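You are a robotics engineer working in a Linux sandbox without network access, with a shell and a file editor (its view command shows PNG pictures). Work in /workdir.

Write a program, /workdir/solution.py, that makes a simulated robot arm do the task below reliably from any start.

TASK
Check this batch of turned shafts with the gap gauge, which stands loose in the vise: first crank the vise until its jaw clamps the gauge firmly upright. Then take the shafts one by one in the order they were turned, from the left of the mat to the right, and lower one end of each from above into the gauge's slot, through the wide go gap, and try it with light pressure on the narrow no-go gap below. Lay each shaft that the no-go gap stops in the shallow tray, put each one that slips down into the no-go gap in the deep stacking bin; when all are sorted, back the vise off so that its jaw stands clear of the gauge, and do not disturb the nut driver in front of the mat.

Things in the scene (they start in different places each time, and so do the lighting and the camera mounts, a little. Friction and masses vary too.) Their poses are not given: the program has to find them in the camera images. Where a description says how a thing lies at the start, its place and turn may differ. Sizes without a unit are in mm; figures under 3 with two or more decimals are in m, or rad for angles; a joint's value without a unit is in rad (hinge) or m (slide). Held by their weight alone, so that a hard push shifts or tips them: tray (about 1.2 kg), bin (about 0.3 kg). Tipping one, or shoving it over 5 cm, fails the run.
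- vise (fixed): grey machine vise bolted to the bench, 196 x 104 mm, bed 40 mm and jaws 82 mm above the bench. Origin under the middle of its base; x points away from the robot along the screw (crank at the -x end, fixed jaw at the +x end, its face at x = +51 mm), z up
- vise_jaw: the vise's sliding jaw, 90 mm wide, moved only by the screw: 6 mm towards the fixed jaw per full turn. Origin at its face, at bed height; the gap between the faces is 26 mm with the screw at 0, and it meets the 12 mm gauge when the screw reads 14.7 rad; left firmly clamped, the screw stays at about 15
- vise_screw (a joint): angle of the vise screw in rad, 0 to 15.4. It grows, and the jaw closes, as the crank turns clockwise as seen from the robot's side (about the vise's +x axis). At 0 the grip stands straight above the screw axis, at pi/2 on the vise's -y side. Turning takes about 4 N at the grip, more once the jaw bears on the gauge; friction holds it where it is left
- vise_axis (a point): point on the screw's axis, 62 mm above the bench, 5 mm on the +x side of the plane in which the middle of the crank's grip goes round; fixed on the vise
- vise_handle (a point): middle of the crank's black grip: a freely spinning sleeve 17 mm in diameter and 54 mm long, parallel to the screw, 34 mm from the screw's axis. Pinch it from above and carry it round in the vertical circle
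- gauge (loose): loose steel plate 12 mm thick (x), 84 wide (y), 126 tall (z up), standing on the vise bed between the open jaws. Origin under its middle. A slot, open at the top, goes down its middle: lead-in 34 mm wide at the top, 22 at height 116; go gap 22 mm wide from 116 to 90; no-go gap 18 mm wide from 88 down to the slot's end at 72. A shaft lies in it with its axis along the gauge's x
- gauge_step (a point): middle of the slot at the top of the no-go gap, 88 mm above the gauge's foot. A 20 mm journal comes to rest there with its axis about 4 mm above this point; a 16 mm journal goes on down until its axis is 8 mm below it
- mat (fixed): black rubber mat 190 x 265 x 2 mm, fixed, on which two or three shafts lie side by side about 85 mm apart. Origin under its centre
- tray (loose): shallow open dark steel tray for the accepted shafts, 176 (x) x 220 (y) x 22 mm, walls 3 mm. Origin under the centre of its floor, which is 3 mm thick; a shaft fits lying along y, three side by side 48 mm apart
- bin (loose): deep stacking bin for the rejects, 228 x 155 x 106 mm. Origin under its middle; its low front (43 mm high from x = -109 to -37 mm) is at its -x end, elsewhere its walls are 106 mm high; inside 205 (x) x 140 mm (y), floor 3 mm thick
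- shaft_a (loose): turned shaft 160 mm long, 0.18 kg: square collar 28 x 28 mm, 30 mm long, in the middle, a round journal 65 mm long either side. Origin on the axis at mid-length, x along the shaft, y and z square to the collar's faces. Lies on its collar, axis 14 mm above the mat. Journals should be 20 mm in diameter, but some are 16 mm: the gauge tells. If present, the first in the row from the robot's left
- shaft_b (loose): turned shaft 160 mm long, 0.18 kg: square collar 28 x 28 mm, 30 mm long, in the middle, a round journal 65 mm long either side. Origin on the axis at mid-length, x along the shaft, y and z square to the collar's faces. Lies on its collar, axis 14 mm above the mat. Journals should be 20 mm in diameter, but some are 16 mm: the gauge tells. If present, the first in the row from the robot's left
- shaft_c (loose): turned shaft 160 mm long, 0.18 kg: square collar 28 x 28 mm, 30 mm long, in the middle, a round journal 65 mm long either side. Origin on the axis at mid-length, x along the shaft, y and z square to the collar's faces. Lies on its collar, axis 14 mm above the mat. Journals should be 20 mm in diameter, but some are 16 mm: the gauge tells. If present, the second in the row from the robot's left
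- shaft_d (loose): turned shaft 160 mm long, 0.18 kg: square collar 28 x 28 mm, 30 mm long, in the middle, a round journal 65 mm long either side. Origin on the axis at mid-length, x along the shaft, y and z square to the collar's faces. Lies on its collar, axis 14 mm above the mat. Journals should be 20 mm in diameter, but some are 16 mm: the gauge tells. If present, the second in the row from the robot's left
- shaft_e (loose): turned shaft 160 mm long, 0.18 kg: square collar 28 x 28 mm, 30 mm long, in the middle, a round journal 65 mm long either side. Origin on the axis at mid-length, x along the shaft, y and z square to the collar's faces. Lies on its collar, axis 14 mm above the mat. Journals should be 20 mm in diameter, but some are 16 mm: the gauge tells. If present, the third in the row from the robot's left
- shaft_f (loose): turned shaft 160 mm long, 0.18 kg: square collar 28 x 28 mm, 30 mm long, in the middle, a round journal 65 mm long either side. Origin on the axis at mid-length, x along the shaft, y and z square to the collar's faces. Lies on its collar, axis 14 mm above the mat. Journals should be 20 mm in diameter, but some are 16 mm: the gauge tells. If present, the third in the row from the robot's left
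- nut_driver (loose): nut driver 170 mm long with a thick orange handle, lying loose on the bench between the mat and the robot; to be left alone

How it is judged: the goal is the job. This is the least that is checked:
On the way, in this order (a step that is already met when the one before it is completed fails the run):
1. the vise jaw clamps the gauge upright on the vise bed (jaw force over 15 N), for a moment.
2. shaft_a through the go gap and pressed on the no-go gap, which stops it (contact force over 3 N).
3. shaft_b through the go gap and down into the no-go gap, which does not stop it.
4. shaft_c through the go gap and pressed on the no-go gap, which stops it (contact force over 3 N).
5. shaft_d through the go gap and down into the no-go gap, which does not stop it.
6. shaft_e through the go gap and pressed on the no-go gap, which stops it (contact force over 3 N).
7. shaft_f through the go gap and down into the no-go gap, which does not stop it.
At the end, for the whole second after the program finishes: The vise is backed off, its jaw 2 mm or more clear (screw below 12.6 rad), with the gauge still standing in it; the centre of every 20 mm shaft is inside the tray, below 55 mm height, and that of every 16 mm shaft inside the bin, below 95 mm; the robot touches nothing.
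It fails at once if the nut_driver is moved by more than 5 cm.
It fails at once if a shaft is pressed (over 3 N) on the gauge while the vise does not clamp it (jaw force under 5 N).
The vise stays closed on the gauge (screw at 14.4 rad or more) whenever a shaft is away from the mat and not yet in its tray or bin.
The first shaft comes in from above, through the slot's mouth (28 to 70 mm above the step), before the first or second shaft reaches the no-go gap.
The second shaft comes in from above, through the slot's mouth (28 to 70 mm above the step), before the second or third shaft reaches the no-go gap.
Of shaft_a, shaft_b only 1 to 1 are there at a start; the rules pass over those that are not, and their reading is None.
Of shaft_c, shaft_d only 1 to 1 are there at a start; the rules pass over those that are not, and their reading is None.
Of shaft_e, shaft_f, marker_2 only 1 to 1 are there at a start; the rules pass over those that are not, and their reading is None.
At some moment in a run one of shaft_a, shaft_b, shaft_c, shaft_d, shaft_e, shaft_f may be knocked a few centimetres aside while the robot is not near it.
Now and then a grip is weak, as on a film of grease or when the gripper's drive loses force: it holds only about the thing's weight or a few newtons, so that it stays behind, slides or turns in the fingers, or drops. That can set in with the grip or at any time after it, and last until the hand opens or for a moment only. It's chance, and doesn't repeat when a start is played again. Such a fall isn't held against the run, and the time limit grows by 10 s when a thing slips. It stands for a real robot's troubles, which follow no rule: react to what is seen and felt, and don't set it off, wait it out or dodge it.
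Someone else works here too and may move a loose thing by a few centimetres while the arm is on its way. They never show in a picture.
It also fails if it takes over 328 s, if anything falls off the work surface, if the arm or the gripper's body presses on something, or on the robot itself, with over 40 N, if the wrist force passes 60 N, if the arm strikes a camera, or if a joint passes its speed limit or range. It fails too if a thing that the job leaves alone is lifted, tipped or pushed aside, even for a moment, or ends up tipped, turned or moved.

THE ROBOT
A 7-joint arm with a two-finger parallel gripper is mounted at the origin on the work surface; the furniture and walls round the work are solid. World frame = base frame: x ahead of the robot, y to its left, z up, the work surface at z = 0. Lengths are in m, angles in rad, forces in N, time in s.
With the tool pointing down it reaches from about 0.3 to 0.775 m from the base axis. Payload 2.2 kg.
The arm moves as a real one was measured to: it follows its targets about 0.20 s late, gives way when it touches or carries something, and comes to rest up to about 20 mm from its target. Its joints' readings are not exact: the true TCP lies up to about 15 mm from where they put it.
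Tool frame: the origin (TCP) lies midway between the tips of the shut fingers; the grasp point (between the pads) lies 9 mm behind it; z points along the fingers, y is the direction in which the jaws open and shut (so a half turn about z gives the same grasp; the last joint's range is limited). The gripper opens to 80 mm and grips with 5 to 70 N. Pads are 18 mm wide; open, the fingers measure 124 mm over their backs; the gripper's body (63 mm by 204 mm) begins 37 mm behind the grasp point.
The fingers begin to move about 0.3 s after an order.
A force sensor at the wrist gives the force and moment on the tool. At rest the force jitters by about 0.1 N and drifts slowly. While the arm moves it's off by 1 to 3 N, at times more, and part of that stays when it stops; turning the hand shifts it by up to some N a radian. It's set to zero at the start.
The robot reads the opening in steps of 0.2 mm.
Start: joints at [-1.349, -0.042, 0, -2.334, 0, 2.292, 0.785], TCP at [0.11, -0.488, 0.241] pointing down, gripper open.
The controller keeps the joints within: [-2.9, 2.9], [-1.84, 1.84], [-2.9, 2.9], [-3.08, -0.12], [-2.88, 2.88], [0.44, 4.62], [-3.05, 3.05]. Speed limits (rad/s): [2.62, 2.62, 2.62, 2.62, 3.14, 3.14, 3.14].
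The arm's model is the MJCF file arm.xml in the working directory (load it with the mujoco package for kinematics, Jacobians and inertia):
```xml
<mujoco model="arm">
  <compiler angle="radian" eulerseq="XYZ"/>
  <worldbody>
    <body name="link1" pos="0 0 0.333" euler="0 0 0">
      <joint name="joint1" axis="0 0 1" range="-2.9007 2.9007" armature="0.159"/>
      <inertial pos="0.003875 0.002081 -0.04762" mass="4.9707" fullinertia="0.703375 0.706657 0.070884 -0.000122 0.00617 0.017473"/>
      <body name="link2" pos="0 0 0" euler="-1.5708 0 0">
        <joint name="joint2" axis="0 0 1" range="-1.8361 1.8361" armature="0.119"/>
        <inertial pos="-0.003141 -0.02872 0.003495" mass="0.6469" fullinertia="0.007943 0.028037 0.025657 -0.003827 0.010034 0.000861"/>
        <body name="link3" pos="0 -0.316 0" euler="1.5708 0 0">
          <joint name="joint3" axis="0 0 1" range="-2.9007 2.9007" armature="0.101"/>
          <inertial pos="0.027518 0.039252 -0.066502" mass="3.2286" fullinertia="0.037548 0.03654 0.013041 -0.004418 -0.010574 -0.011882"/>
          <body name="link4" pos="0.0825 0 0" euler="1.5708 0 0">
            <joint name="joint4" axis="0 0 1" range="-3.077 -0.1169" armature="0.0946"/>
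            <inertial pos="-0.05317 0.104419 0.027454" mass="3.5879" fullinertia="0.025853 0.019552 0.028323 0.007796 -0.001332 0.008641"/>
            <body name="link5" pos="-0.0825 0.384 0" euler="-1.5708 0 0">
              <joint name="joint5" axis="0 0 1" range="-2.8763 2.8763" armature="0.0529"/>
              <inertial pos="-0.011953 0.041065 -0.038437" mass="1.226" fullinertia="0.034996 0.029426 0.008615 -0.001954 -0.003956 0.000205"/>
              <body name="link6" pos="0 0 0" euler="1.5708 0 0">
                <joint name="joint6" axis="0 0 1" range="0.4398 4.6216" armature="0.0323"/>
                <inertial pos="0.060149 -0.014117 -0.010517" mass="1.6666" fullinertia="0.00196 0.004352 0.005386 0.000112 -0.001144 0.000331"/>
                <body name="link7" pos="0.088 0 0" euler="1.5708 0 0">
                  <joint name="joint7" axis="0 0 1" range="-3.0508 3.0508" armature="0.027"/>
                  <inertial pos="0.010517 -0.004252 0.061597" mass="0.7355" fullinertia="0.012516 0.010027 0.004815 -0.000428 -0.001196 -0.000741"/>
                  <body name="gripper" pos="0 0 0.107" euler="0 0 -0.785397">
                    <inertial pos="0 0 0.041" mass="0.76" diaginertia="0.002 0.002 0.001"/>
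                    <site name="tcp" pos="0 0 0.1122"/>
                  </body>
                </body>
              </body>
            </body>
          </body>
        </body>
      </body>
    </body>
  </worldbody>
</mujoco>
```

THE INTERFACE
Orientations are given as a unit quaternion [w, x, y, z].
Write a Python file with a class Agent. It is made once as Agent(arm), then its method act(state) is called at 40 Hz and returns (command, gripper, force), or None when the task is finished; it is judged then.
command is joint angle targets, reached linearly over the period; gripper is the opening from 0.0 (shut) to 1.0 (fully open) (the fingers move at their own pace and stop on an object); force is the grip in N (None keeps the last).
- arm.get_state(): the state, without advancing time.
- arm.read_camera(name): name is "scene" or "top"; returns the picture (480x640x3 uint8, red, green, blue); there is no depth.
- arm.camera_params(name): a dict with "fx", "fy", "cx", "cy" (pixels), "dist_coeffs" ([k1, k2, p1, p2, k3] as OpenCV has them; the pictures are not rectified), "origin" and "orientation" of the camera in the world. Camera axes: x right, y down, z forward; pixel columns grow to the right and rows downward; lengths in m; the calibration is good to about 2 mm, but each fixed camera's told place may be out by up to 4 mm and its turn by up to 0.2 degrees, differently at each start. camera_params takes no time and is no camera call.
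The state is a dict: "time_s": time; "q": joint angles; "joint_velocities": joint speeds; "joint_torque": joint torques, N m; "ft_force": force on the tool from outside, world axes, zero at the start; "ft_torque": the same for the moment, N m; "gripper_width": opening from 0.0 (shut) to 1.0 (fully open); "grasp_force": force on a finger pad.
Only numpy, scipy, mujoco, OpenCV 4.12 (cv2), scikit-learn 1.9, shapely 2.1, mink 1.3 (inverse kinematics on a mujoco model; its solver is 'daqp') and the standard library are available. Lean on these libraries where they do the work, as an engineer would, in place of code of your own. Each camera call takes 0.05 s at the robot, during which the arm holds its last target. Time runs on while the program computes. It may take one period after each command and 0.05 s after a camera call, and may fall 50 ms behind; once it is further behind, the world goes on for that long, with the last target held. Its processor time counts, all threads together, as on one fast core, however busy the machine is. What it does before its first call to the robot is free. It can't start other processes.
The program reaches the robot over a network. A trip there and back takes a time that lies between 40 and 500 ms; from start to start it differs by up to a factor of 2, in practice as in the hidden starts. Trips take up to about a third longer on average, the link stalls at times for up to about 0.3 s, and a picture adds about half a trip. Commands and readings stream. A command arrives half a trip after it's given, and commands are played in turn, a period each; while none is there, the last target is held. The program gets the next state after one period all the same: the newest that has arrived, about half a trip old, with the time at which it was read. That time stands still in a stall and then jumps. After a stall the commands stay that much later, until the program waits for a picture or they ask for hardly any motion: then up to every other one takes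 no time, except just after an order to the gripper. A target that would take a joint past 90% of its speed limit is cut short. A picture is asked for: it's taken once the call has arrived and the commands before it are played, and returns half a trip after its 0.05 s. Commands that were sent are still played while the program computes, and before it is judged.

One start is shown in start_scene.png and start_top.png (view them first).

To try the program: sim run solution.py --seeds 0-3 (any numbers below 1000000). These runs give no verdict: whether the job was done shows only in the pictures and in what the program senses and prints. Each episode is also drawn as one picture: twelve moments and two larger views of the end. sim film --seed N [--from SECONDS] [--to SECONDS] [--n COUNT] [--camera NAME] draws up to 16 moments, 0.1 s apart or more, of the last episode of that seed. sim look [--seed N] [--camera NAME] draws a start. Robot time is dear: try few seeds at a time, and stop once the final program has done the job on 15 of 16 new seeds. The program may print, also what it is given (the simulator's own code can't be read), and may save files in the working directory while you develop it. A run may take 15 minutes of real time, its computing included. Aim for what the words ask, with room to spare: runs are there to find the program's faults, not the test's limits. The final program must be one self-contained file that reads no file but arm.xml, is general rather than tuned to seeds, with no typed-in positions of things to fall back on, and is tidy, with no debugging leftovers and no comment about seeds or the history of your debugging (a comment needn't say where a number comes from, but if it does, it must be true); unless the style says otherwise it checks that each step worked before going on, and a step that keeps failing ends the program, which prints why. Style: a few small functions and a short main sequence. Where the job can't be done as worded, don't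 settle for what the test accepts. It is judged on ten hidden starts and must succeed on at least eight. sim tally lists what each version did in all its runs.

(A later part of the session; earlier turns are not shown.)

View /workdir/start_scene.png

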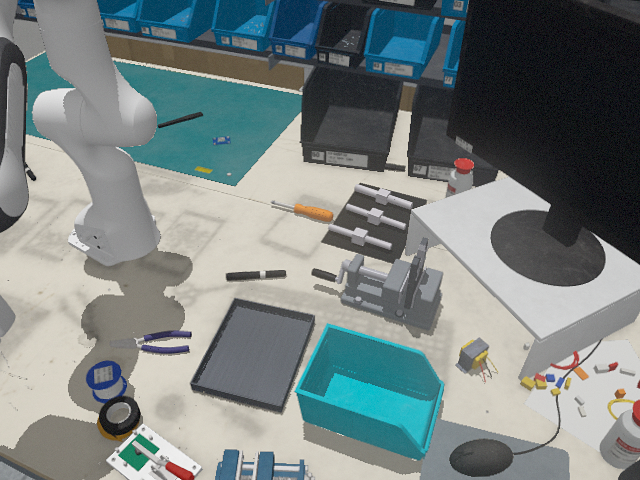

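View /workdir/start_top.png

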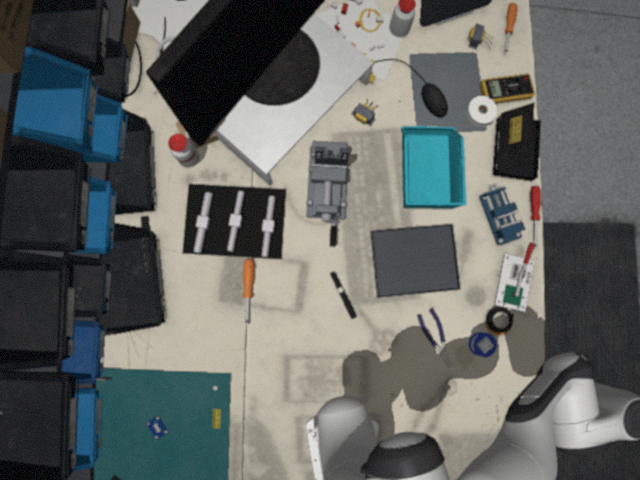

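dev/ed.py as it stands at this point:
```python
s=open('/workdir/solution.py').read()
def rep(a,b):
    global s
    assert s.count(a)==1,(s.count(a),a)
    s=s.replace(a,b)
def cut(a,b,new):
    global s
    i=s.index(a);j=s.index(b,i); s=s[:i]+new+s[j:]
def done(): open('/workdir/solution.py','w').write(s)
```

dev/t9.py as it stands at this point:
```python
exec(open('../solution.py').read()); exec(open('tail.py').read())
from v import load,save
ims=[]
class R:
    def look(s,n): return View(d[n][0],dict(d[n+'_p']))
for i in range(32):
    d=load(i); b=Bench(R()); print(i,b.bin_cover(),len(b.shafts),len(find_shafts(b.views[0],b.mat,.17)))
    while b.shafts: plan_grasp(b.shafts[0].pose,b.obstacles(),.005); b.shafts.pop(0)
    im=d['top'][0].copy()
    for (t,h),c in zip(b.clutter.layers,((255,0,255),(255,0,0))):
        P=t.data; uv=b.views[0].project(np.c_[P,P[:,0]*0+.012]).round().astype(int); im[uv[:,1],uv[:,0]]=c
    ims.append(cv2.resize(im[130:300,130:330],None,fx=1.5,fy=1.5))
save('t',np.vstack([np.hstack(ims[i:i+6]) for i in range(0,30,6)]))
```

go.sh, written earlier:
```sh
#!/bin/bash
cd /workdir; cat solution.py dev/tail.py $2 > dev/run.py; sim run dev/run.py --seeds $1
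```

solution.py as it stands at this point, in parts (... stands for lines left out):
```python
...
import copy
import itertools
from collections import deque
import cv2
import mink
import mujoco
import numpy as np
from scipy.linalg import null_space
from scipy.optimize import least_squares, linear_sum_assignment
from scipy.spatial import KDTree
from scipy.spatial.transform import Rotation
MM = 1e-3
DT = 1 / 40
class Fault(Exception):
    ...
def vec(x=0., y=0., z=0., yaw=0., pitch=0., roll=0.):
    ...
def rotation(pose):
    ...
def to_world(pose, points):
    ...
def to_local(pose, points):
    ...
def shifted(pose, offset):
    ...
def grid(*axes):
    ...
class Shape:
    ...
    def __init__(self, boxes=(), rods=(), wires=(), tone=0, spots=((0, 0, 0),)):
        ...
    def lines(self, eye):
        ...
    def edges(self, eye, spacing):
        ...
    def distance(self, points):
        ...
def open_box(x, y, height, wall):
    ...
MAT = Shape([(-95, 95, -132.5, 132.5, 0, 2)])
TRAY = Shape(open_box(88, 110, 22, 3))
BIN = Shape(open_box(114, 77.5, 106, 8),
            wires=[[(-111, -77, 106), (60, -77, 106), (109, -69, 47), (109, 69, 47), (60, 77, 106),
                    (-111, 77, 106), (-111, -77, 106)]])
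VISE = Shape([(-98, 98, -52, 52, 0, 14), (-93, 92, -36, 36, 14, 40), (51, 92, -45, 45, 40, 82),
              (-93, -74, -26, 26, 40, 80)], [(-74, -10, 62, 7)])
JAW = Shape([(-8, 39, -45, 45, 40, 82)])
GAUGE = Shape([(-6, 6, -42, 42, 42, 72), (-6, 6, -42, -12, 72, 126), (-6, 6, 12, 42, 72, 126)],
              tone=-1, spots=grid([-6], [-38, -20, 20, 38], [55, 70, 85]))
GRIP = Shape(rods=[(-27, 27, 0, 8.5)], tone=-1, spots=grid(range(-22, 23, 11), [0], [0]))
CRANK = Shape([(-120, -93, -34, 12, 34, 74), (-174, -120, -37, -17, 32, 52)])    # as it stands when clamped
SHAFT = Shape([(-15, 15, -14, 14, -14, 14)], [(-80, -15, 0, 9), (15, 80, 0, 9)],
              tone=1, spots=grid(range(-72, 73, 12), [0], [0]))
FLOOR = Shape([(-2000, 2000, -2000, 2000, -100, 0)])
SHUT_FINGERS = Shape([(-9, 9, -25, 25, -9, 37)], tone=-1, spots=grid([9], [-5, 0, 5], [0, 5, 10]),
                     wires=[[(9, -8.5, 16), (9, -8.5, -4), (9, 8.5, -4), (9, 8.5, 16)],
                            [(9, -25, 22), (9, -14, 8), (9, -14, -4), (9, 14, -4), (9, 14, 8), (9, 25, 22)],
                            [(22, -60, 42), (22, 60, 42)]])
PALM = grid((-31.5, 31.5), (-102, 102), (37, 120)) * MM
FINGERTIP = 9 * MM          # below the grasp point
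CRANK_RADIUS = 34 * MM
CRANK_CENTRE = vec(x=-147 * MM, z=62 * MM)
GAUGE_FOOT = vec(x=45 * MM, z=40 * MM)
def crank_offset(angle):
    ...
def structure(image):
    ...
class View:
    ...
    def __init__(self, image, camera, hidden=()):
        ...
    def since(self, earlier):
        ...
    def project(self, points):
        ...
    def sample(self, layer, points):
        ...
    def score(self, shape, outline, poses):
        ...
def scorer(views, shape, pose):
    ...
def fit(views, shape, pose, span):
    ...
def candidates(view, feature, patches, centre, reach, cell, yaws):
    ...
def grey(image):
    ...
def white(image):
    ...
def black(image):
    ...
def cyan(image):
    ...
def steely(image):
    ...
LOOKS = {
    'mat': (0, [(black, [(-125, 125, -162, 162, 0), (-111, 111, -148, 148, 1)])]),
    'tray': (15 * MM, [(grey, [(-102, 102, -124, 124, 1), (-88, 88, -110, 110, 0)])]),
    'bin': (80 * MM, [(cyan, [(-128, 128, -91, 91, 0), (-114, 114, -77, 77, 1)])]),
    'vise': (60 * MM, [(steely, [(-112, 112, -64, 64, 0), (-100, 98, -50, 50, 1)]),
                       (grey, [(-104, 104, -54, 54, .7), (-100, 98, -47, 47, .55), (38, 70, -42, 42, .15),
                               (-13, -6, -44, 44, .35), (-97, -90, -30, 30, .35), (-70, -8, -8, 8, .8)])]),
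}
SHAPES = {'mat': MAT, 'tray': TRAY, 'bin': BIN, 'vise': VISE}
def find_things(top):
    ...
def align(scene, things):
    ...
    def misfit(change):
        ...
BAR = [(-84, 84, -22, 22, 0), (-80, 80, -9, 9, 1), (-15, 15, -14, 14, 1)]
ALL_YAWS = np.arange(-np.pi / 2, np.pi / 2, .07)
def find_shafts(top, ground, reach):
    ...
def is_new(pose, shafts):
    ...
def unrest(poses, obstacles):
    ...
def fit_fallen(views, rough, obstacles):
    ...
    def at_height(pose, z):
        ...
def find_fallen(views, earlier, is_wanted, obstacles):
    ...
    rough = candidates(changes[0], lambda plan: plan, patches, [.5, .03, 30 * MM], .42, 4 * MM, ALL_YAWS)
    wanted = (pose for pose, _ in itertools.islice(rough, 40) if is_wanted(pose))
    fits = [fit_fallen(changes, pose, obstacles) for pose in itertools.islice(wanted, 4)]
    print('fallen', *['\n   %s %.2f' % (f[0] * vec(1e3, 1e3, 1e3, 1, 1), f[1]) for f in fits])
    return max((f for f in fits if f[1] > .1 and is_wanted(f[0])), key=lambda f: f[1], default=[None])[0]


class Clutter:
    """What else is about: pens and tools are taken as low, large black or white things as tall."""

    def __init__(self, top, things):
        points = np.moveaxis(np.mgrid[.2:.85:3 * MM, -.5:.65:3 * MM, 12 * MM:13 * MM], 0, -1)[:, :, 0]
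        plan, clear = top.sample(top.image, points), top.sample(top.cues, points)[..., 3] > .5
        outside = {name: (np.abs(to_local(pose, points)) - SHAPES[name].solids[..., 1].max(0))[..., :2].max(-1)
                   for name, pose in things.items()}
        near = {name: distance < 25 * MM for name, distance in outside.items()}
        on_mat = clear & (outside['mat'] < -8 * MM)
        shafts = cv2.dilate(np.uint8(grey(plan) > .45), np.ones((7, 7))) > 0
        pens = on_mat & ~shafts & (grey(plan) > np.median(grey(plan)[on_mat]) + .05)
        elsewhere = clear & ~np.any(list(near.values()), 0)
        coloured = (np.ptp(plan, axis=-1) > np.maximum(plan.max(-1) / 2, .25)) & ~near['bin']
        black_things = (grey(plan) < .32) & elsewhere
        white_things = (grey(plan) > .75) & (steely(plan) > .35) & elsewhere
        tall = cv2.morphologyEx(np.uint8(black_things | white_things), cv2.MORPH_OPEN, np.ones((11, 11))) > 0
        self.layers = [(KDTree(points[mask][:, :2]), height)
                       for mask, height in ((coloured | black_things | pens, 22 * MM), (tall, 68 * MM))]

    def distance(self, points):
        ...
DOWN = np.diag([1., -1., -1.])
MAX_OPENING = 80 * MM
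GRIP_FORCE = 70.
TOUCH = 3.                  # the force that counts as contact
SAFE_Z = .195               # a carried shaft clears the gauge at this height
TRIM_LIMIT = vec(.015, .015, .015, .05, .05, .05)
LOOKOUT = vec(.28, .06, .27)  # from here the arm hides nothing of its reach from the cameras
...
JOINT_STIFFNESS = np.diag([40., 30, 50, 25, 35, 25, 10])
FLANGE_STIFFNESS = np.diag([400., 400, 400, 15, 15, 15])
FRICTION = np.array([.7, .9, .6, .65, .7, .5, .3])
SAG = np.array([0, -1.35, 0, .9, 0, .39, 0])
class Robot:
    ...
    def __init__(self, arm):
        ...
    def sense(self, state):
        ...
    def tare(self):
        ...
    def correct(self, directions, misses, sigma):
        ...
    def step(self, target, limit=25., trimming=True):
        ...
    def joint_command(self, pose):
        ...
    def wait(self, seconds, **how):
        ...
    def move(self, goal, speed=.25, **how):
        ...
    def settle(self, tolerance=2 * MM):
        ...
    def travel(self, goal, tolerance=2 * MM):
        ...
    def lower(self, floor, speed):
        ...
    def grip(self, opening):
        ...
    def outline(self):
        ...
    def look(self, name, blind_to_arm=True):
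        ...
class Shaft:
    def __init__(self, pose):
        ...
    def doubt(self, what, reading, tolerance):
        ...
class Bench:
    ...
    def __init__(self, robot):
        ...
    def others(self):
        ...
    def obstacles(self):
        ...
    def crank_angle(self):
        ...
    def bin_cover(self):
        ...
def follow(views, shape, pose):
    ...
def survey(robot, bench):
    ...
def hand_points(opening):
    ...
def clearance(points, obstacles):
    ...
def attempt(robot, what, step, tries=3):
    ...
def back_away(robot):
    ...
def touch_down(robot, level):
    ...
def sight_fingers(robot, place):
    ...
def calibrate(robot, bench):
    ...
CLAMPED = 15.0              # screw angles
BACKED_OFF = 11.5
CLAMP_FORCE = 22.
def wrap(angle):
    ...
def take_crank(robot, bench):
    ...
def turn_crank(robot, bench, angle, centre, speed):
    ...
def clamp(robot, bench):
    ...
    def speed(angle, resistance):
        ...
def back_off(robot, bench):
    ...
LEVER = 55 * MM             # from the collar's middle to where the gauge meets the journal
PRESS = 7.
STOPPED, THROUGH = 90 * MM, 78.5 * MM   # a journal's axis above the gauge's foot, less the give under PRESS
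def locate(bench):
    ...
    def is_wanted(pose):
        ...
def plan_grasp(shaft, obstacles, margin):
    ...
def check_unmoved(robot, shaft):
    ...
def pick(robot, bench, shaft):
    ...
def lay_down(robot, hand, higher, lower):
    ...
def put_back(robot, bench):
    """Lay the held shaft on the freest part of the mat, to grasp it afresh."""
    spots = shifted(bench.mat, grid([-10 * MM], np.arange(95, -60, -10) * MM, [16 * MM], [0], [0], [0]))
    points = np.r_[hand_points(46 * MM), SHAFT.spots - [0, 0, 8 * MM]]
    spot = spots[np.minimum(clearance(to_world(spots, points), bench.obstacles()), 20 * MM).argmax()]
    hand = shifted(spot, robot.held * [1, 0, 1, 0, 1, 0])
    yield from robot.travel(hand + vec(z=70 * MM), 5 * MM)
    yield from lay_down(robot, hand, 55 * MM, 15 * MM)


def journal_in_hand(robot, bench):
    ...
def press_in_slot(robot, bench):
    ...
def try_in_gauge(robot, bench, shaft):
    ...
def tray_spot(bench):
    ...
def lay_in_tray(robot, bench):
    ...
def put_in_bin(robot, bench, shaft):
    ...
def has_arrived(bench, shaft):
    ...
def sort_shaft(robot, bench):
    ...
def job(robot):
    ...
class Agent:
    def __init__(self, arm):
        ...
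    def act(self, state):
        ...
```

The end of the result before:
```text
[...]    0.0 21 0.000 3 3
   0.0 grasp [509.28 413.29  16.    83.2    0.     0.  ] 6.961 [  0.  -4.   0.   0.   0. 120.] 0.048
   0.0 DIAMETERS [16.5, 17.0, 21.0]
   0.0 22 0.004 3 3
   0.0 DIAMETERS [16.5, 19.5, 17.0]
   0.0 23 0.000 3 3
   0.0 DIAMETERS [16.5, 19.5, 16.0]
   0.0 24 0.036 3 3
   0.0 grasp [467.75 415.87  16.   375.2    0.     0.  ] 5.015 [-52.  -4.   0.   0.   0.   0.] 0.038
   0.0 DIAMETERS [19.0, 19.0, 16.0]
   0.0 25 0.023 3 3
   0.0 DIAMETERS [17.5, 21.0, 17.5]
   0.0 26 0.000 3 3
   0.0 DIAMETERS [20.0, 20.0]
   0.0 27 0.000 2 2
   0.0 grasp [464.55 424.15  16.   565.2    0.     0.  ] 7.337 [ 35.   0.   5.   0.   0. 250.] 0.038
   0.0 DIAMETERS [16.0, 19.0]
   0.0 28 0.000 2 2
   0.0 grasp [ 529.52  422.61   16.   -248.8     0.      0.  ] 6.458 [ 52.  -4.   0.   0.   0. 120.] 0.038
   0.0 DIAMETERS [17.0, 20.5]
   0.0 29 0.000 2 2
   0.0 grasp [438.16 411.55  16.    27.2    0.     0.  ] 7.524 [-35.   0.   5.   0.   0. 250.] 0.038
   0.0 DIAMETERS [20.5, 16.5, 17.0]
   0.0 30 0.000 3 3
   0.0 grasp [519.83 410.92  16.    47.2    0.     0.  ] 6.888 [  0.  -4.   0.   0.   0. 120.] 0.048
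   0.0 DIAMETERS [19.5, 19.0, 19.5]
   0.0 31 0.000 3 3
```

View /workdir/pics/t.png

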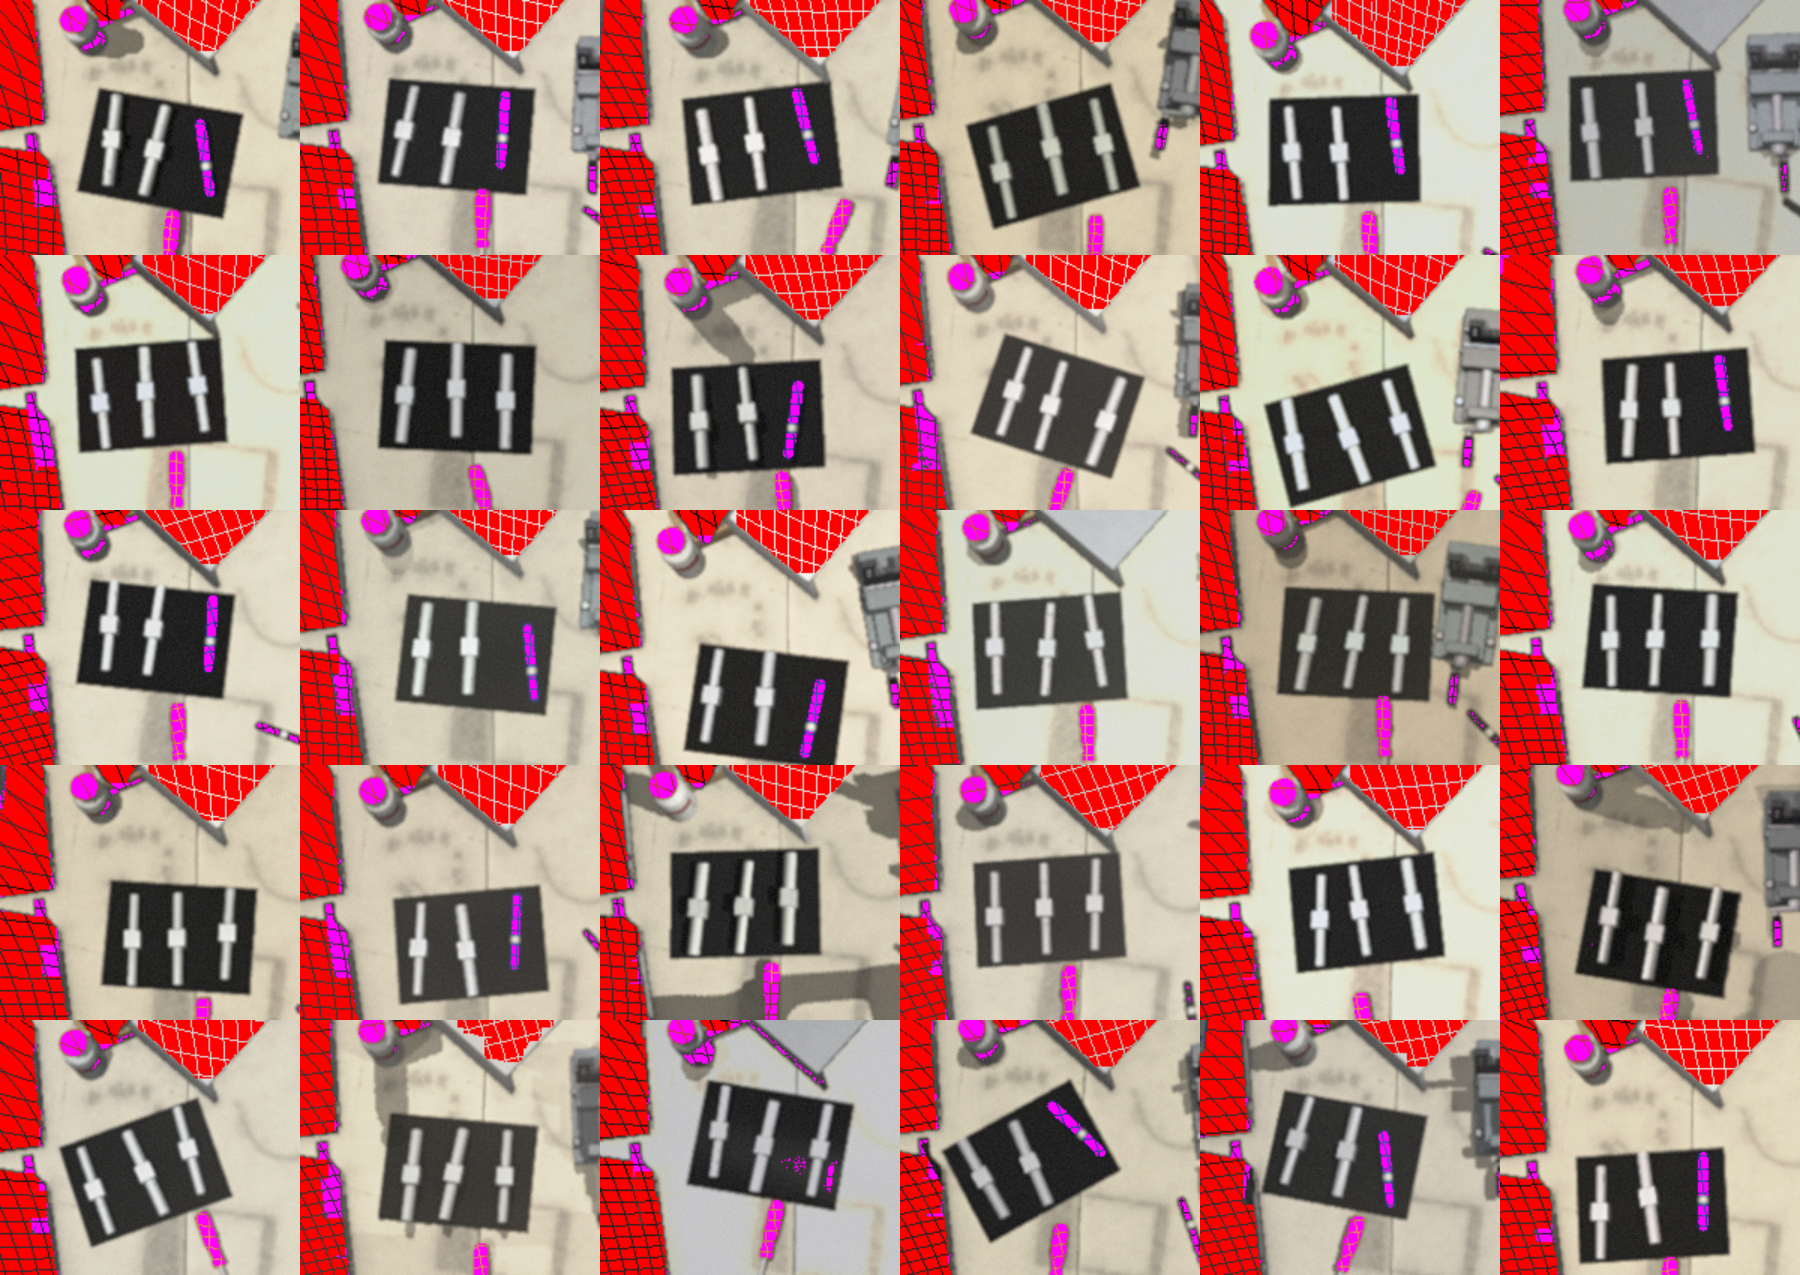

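```bash
cd /workdir/dev && python - <<'E'
from ed import *
rep("""        on_mat = clear & (outside['mat'] < -8 * MM)
        shafts = cv2.dilate(np.uint8(grey(plan) > .45), np.ones((7, 7))) > 0
        pens = on_mat & ~shafts & (grey(plan) > np.median(grey(plan)[on_mat]) + .05)
""","""        shafts = cv2.dilate(np.uint8(grey(plan) > .45), np.ones((7, 7))) > 0
        stands_out = cv2.morphologyEx(grey(plan), cv2.MORPH_TOPHAT, np.ones((11, 11))) > .05
        pens = patches_of(stands_out & clear & ~shafts & (outside['mat'] < -8 * MM), 3)
""")
rep("cv2.morphologyEx(np.uint8(black_things | white_things), cv2.MORPH_OPEN, np.ones((11, 11))) > 0","patches_of(black_things | white_things, 11)")
rep("class Clutter:",'''def patches_of(mask, cells):
    """The parts of the mask that are at least this many cells across."""
    return cv2.morphologyEx(np.uint8(mask), cv2.MORPH_OPEN, np.ones((cells, cells))) > 0


class Clutter:''')
rep("grid([-10 * MM], np.arange(95, -60, -10) * MM, [16 * MM], [0], [0], [0]))","grid([-10 * MM, 20 * MM], np.arange(95, -96, -10) * MM, [16 * MM], [0], [0], [0]))")
done()
E
python t9.py > /dev/null
cat > drop.py <<'E'

import random as _r
_D = dict(t0=None, until=-1, done=set(), rng=_r.Random(_tm.time_ns()))
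def HOOK(agent, st, out):
    r, t, b = agent.robot, st['time_s'], _S.get('bench')
    if b is None or not b.shafts: return out
    k = len(b.shafts)
    if r.held is not None and k not in _D['done']:
        if _D['t0'] is None: _D['t0'] = t + _D['rng'].choice([_D['rng'].uniform(.8, 3), _D['rng'].uniform(3, 14), _D['rng'].uniform(14, 19)])
        if t > _D['t0']:
            _D['done'].add(k); _D['t0'] = None; _D['until'] = t + .5; print('DROP at', r.hand * 1e3)
    elif r.held is None: _D['t0'] = None
    if t < _D['until']: return out[0], .5, out[2]
    return out
E
./go.sh 8-11 dev/drop.py 2>&1 | cut -c1-170 | grep -v "hover\|sight\|touch\|spot\|centre"
```

View /workdir/pics/t.png

```text
seed 8: ran (217.98 s, 23.93 s of it while the program computed)
  peaks (forces smoothed over 0.04 s; joint_speed as a share of its limit): {'wrist_N': 25.33, 'joint_speed': 0.68}; upsets: ['tray was moved 16 mm at 4.0 s', 'shaft_f kn
  printed:
       0.0 DIAMETERS [21.5, 21.5, 18.0]
      46.7 clamp 14.891 14.806
      46.7 grasp [445.14 408.92  16.   205.2    0.     0.  ] 6.615 [ 70.   0.   5.   0.   0. 250.] 0.038
      57.3 width 18.758 [ 0.44  0.04  0.74  2.02 -0.6   0.38]
      57.3 sorting a shaft: this grip is only good for laying the shaft back on the mat
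      67.2 laid True [ 0.47  0.22  5.71 -0.03 -0.11  0.02]
      72.0 grasp [502.14 224.26  16.   301.2    0.     0.  ] 13.400 [0. 0. 0. 0. 0. 0.] 0.048
      80.8 width 27.761 [ 0.46  0.38  1.28  0.31 -0.84 -0.38]
      81.5 sorting a shaft: the shaft slipped out of the fingers
      87.4 grasp [502.7  223.46  16.   291.2    0.     0.  ] 13.220 [0. 0. 0. 0. 0. 0.] 0.048
      96.2 width 27.461 [ 0.3   0.33  1.39  1.02 -0.83 -0.16]
      98.6 inhand [ 0.53 -0.   -0.06] -0.050 0.139
     105.8 height 90.409 [-2.58  0.08  6.55] [  0.78   0.3  -56.2 ]
     108.3 inhand [ 1.5  -0.    1.21] 0.006 0.151
     108.3 GOOD
     109.3 DROP at [ 479.72   73.72  191.71 -105.69    8.23   -1.56]
     110.7 sorting a shaft: the shaft slipped out of the fingers
     115.8 in tray 0
     115.8 fallen 
       [584.23  32.14 145.82   1.56   0.64   0.  ] 0.02 
       [593.38  85.5  115.76   1.39   0.09   0.  ] 0.01 
       [395.8   -7.18  15.     0.37   0.     0.  ] 0.31 
       [396.1   -7.4   15.     0.38   0.     0.  ] 0.30
     115.8 grasp [395.8   -7.18  15.   367.2    0.     0.  ] 5.322 [  0.   4.   5.   0.   0. 120.] 0.048
     128.2 width 28.362 [ 0.3  -0.43  0.83 -2.21 -0.92 -0.76]
     132.7 tray [ -5.11  -5.82   0.   108.     0.     0.  ]
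     136.9 laid True [-0.56  0.36  8.14 -0.18 -0.48  0.97]
     141.6 in tray 1
     141.6 grasp [449.58 323.22  16.   469.2    0.     0.  ] 4.000 [-35.   4.   0.   0.   0.   0.] 0.030
     152.1 width 18.758 [ 0.28 -0.14  1.14 -0.61 -0.18 -0.36]
     152.1 sorting a shaft: this grip is only good for laying the shaft back on the mat
     160.9 laid True [-0.01  0.08 -0.17  0.1   0.14  0.14]
     165.7 grasp [437.61 364.75  16.   213.2    0.     0.  ] 19.475 [0. 0. 0. 0. 0. 0.] 0.048
     175.1 width 27.461 [ 0.36  0.42  1.3  -0.08 -0.55  0.26]
     176.5 DROP at [460.24 296.29 187.77 131.96   5.57 -10.98]
     177.9 sorting a shaft: the shaft slipped out of the fingers
     183.1 fallen 
       [486.25 -88.73  15.    -1.5    0.     0.  ] 0.18 
       [521.28 -19.49  15.     0.14   0.     0.  ] 0.19 
       [486.13 -88.7   15.    -1.5    0.     0.  ] 0.18 
       [ 349.75 -181.75   38.98   -1.48   -0.37    0.  ] 0.43
     183.1 grasp [  349.75  -181.75    38.98 -1478.8   -368.       0.  ] 7.977 [  0.   0.   0.   0. 368.   0.] 0.048
     195.9 width 0.450 [ 1.11 -1.03  1.04 -0.17 -1.98  3.24]
     195.9 sorting a shaft: the fingers closed on nothing
     202.0 fallen 
       [485.98 -88.71  15.    -1.5    0.     0.  ] 0.18 
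       [521.21 -19.59  15.     0.14   0.     0.  ] 0.20 
       [485.85 -88.71  15.    -1.49   0.     0.  ] 0.19 
       [ 487.48 -112.73   15.     -1.5     0.      0.  ] 0.17
     202.0 grasp [521.21 -19.59  15.   139.2    0.     0.  ] 0.951 [-70.  -4.   5.   0.   0. 250.] 0.038
     214.6 width 21.459 [-0.41 -1.9  -0.27  0.64  0.21 -2.02]
     214.6 sorting a shaft: this grip is only good for laying the shaft back on the mat
     216.3 Stopped: the shaft slipped out of the fingers
     216.3 errors [ 3.12  3.34  4.05 -2.17  0.04 -1.29  0.   -2.64  1.55 -0.26] /workdir/data/run_1799226346605829605.pkl
seed 9: ran (159.64 s, 7.4 s of it while the program computed)
  peaks (forces smoothed over 0.04 s; joint_speed as a share of its limit): {'wrist_N': 27.08, 'joint_speed': 0.67}; upsets: ['tray was moved 22 mm at 4.4 s', 'shaft_d kn
  printed:
       0.0 DIAMETERS [19.5, 16.5]
      51.0 clamp 14.907 14.746
      51.0 grasp [488.97 377.6   16.   -20.8    0.     0.  ] 17.872 [52.  0.  0.  0.  0.  0.] 0.038
      60.9 width 18.758 [ 0.73  0.62  0.95 -0.34 -0.82  0.52]
      60.9 sorting a shaft: this grip is only good for laying the shaft back on the mat
      70.2 laid True [ 0.3   0.13 -0.35  0.03 -0.27 -0.01]
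      75.2 grasp [492.14 278.39  16.    71.2    0.     0.  ] 14.000 [0. 0. 0. 0. 0. 0.] 0.048
      84.2 width 27.461 [ 0.34  0.98  1.38  1.09 -1.63  0.33]
      87.1 inhand [-5.7  -0.    0.08] 0.010 0.173
      87.1 DROP at [581.1    3.9  192.3   20.29   0.9    0.92]
      93.4 height 100.221 [-2.6   0.37  6.73] [  0.57   0.4  -46.4 ]
      95.9 inhand [ -4.2    0.   -10.43] 0.002 0.185
      95.9 sorting a shaft: the shaft turned in the fingers while it was pressed
     104.6 laid True [ 0.37  0.23 10.64 -0.03 -0.57  0.77]
     109.3 grasp [492.21 276.64  16.    93.2    0.     0.  ] 14.000 [0. 0. 0. 0. 0. 0.] 0.048
     118.4 width 27.461 [ 0.35  1.    1.4   1.19 -1.67  0.3 ]
     121.3 inhand [-7.05 -0.   -0.28] 0.006 0.176
     128.5 height 90.269 [-2.47  0.35  7.14] [  0.9    0.65 -56.33]
     131.1 inhand [-5.1  -0.    1.47] -0.004 0.175
     131.1 GOOD
     135.1 tray [0.46 0.11 0.   2.   0.   0.  ]
     139.8 laid True [-0.36  0.23  1.04  0.37  0.02 -0.23]
     144.9 in tray 1
     144.9 grasp [ 433.91  353.84   16.   -166.8     0.      0.  ] 20.000 [0. 0. 0. 0. 0. 0.] 0.048
     154.6 width 27.461 [ 0.45  0.63  0.81 -0.69 -1.3   1.4 ]
     156.3 DROP at [500.44 204.56 188.   -98.88   4.47 -11.21]
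     157.6 inhand [-34.23   0.09  47.94] -0.700 -0.028
     157.6 sorting a shaft: the shaft has shifted in the fingers
     158.1 Stopped: the shaft slipped out of the fingers
     158.1 errors [ 2.44  4.52  2.21 -0.03  0.57 -1.21  0.   -0.49  7.26 -0.37] /workdir/data/run_1799226294721819715.pkl
seed 10: ran (149.32 s, 10.66 s of it while the program computed)
  peaks (forces smoothed over 0.04 s; joint_speed as a share of its limit): {'wrist_N': 26.32, 'joint_speed': 0.68}; upsets: ['shaft_d knocked at 15.7 s']
  printed:
       0.0 DIAMETERS [16.5, 16.0, 20.0]
      45.5 clamp 14.896 14.766
      45.5 grasp [ 525.1   364.37   16.   -326.8     0.      0.  ] 13.949 [0. 0. 0. 0. 0. 0.] 0.048
      55.3 width 27.461 [ 0.77  0.58  1.06 -1.06 -0.47  0.54]
      58.3 inhand [-3.01  0.    3.4 ] -0.018 0.169
      66.9 height 77.845 [-1.14  0.29  6.75] [  3.17   0.43 -69.1 ]
      67.5 DROP at [591.98  22.02 119.15 -95.66 -15.33   1.65]
      68.8 sorting a shaft: the shaft slipped out of the fingers
      74.2 fallen 
       [542.48  24.91  90.55  -0.1    0.     0.  ] 0.39 
       [625.91  37.79 119.32   1.38   0.17   0.  ] 0.01 
       [582.48  19.01  91.81   1.38   0.69   0.  ] 0.13 
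       [623.57  -0.35 123.53   1.38   0.61   0.  ] 0.07
      74.2 grasp [542.48  24.91  90.55 -96.8    0.     0.  ] 10.095 [ 0.  0.  0.  0. -0.  0.] 0.048
      85.9 width 27.611 [ 0.42  0.11  0.6   0.17 -0.9   0.29]
      85.9 sorting a shaft: this grip is only good for laying the shaft back on the mat
      95.1 laid True [ 0.07  0.11  2.74 -0.22  0.18  0.58]
     100.7 grasp [ 523.41  383.96   16.   -342.8     0.      0.  ] 20.000 [0. 0. 0. 0. 0. 0.] 0.048
     110.4 width 27.461 [ 0.25  0.24  0.91 -0.61 -0.17  0.07]
     113.6 inhand [-2.86  0.    3.33] -0.014 0.170
     122.3 height 77.763 [-0.84  0.27  7.03] [  3.26   0.47 -69.33]
     124.9 inhand [-3.31  0.    3.02] -0.022 0.169
     124.9 REJECT
     127.7 bin [0. 0. 0. 0. 0. 0.]
     135.2 cover 0.000 0.272
     135.2 grasp [ 548.5   290.61   16.   -282.8     0.      0.  ] 20.000 [0. 0. 0. 0. 0. 0.] 0.048
     144.6 width 27.461 [ 0.35  0.24  1.01  0.05 -0.35  0.07]
     146.4 DROP at [ 552.29   36.25  191.21 -130.26    5.87   -8.56]
     147.3 inhand [-25.96  -0.08 -48.64] 0.678 0.030
     147.3 sorting a shaft: the shaft has shifted in the fingers
     147.8 Stopped: the shaft slipped out of the fingers
     147.8 errors [ 5.09  2.49  3.27 -4.17  1.93 -3.72 -0.   -1.5   4.44 -0.06] /workdir/data/run_1799226245427345157.pkl
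seed 11: ran (217.03 s, 73.21 s of it while the program computed)
  peaks (forces smoothed over 0.04 s; joint_speed as a share of its limit): {'wrist_N': 26.59, 'joint_speed': 0.67}; upsets: ['shaft_d knocked at 22.5 s']
  printed:
       0.0 DIAMETERS [20.0, 16.0]
      44.9 clamp 8.622 14.866
      44.9 grasp [482.81 409.72  16.   115.2    0.     0.  ] 12.077 [  0.   0.   5.   0.   0. 250.] 0.048
      54.4 width 30.012 [ 0.2   0.03  1.08 -0.04 -0.1   0.23]
      54.4 sorting a shaft: this grip is only good for laying the shaft back on the mat
      57.0 DROP at [486.55 413.22 193.29 116.59   0.15 251.79]
      58.3 sorting a shaft: the shaft slipped out of the fingers
      63.9 fallen 
       [553.78 340.01  37.42   0.12  -0.02   0.  ] 0.21 
       [641.32   2.44 100.04   1.2    0.5    0.  ] 0.02 
       [639.82   7.32 111.86   1.24   0.25   0.  ] -0.02 
       [141.1  136.07  29.11  -0.22   0.17   0.  ] -0.15
      63.9 grasp [553.78 340.01  37.42 123.2  -18.     0.  ] 9.122 [ 0.  0.  0.  0. 18.  0.] 0.048
      77.1 width 0.450 [ 2.57 -1.71  1.79 -1.16 -5.4  -3.77]
      77.1 sorting a shaft: the fingers closed on nothing
      84.0 fallen 
       [555.16 343.83  38.35   0.23   0.     0.  ] 0.24 
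       [633.58 -24.65 117.05   1.37   0.31   0.  ] -0.03 
       [643.71  10.2  103.11   1.18   0.35   0.  ] -0.01 
       [555.18 343.87  38.47   0.23   0.01   0.  ] 0.24
      84.0 grasp [557.95 347.28  16.   211.2    0.     0.  ] 5.425 [0. 0. 5. 0. 0. 0.] 0.048
      97.5 width 27.461 [ 0.25  0.1   0.94 -0.27  0.06  0.02]
     100.4 inhand [-1.05 -0.    1.1 ] -0.002 0.211
     108.8 height 77.889 [-1.18  0.24  6.68] [  2.79   1.59 -64.17]
     111.5 inhand [-0.45 -0.    2.04] 0.000 0.220
     111.5 REJECT
     114.2 bin [ 0.   0.9  0.  -2.   0.   0. ]
     121.1 cover 0.004 0.269
     121.1 fallen 
       [458.61  -8.13  63.27   0.31  -0.67   0.  ] 0.07 
       [631.99 -26.64 118.09   1.36   0.31   0.  ] -0.04 
       [639.9    6.99 111.39   1.23   0.26   0.  ] -0.02 
       [458.32  -8.08  65.22   0.23  -0.69   0.  ] 0.05
     121.1 fallen 
       [ 73.93 139.18  15.     0.03   0.     0.  ] 0.02 
       [458.21  -8.06  63.02   0.31  -0.68   0.  ] 0.07 
       [640.4   19.44 121.79   1.24   0.18   0.  ] -0.02 
       [635.6  -25.62 119.57   1.42   0.35   0.  ] -0.04
     121.1 sorting a shaft: cannot find the shaft
     132.2 fallen 
       [154.97 134.8   12.36  -0.3   -0.21   0.  ] -0.12 
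       [457.87  -8.28  63.31   0.3   -0.69   0.  ] 0.07 
       [143.28 136.89  17.    -0.27  -0.22   0.  ] -0.13 
       [632.46 -26.22 118.33   1.37   0.31   0.  ] -0.03
     132.2 fallen 
       [ 63.16 139.4   15.     0.     0.     0.  ] 0.02 
       [458.    -8.28  63.31   0.3   -0.69   0.  ] 0.07 
       [632.47 -25.92 117.95   1.37   0.31   0.  ] -0.03 
       [639.92   6.93 111.21   1.23   0.25   0.  ] -0.02
     132.2 sorting a shaft: cannot find the shaft
     142.8 fallen 
       [457.2   -8.32  64.55   0.31  -0.63   0.  ] 0.05 
       [640.34  19.51 121.61   1.24   0.18   0.  ] -0.02 
       [628.6  -25.84 140.37   1.39   0.39   0.  ] -0.02 
       [458.39  -7.96  65.14   0.23  -0.7    0.  ] 0.05
     142.8 fallen 
       [ 48.94 134.66  18.09   0.23  -0.14   0.  ] 0.04 
       [456.79  -7.93  64.74   0.29  -0.63   0.  ] 0.05 
       [629.53 -23.53 140.91   1.4    0.4    0.  ] -0.02 
       [640.14  19.68 121.61   1.24   0.18   0.  ] -0.02
     142.8 sorting a shaft: cannot find the shaft
     154.1 fallen 
       [177.2  128.44  15.    -0.33   0.     0.  ] -0.12 
       [447.09  -9.02  68.61   0.25   0.83   0.  ] 0.09 
       [147.41 135.5   18.32  -0.26  -0.12   0.  ] -0.14 
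       [640.25   6.02 111.5    1.23   0.27   0.  ] -0.02
     154.1 fallen 
       [ 70.37 138.79  15.     0.03   0.     0.  ] 0.02 
       [447.45  -9.02  68.83   0.22   0.83   0.  ] 0.09 
       [640.05   6.17 111.35   1.23   0.27   0.  ] -0.02 
       [633.64 -24.05 116.91   1.37   0.3    0.  ] -0.03
     154.1 sorting a shaft: cannot find the shaft
     166.0 fallen 
       [456.83  -8.23  65.07   0.29  -0.63   0.  ] 0.06 
       [628.11 -24.44 138.23   1.38   0.37   0.  ] -0.02 
       [639.73   6.92 112.16   1.24   0.25   0.  ] -0.02 
       [458.45  -8.1   65.14   0.23  -0.7    0.  ] 0.05
     166.0 fallen 
       [ 47.75 134.38  16.69   0.22  -0.18   0.  ] 0.04 
       [456.83  -8.23  65.07   0.29  -0.63   0.  ] 0.05 
       [628.19 -34.47 145.57   1.41   0.41   0.  ] -0.02 
       [640.14  20.06 121.24   1.24   0.18   0.  ] -0.02
     166.0 sorting a shaft: cannot find the shaft
     177.5 fallen 
       [163.97 132.44  15.    -0.29   0.     0.  ] -0.13 
       [448.66  -8.92  68.14   0.24   0.81   0.  ] 0.09 
       [642.44   5.27 104.01   1.17   0.35   0.  ] -0.01 
       [633.52 -25.18 117.62   1.38   0.32   0.  ] -0.03
     177.5 fallen 
       [ 71.56 138.91  15.     0.03   0.     0.  ] 0.02 
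       [448.26  -9.01  67.7    0.24   0.81   0.  ] 0.09 
       [640.31  19.45 121.66   1.24   0.18   0.  ] -0.02 
       [633.51 -25.29 117.72   1.38   0.32   0.  ] -0.03
     177.5 sorting a shaft: cannot find the shaft
     189.0 fallen 
       [448.08  -8.51  68.45   0.22   0.81   0.  ] 0.09 
       [642.63   4.7   97.79   1.25   0.57   0.  ] 0.01 
       [641.19   3.6   99.18   1.2    0.5    0.  ] 0.02 
       [448.42  -6.85  64.59   0.14  -0.9    0.  ] 0.03
     189.0 fallen 
       [ 67.8  139.83  15.     0.     0.     0.  ] 0.02 
       [456.47  -8.15  65.05   0.29  -0.62   0.  ] 0.05 
       [633.71 -24.31 116.96   1.37   0.31   0.  ] -0.03 
       [639.2   19.25 120.71   1.27   0.21   0.  ] -0.02
     189.0 sorting a shaft: cannot find the shaft
     200.2 fallen 
       [450.98  -8.37  66.03   0.26   0.8    0.  ] 0.10 
       [641.22   3.15  99.64   1.2    0.5    0.  ] 0.02 
       [639.76   7.25 111.87   1.24   0.25   0.  ] -0.02 
       [140.02 136.62  24.29  -0.22  -0.01   0.  ] -0.15
     200.2 grasp [450.98  -8.37  66.03 255.2  796.     0.  ] 7.049 [   0.    0.    0.    0. -496.    0.] 0.048
     212.1 width 0.450 [ 0.52 -0.03  0.14 -0.06  0.35 -0.21]
     212.1 sorting a shaft: the fingers closed on nothing
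     215.5 Stopped: gave up sorting a shaft after 8 tries
     215.5 errors [ 6.01  1.34  4.67 -7.18  1.4  -3.44 -0.   -5.3   0.44  0.1 ] /workdir/data/run_1799226387713417678.pkl
seed 8 drawn, picture: /workdir/pics/film_53_8.png
seed 9 drawn, picture: /workdir/pics/film_53_9.png
seed 10 drawn, picture: /workdir/pics/film_53_10.png
seed 11 drawn, picture: /workdir/pics/film_53_11.png
4 run
```

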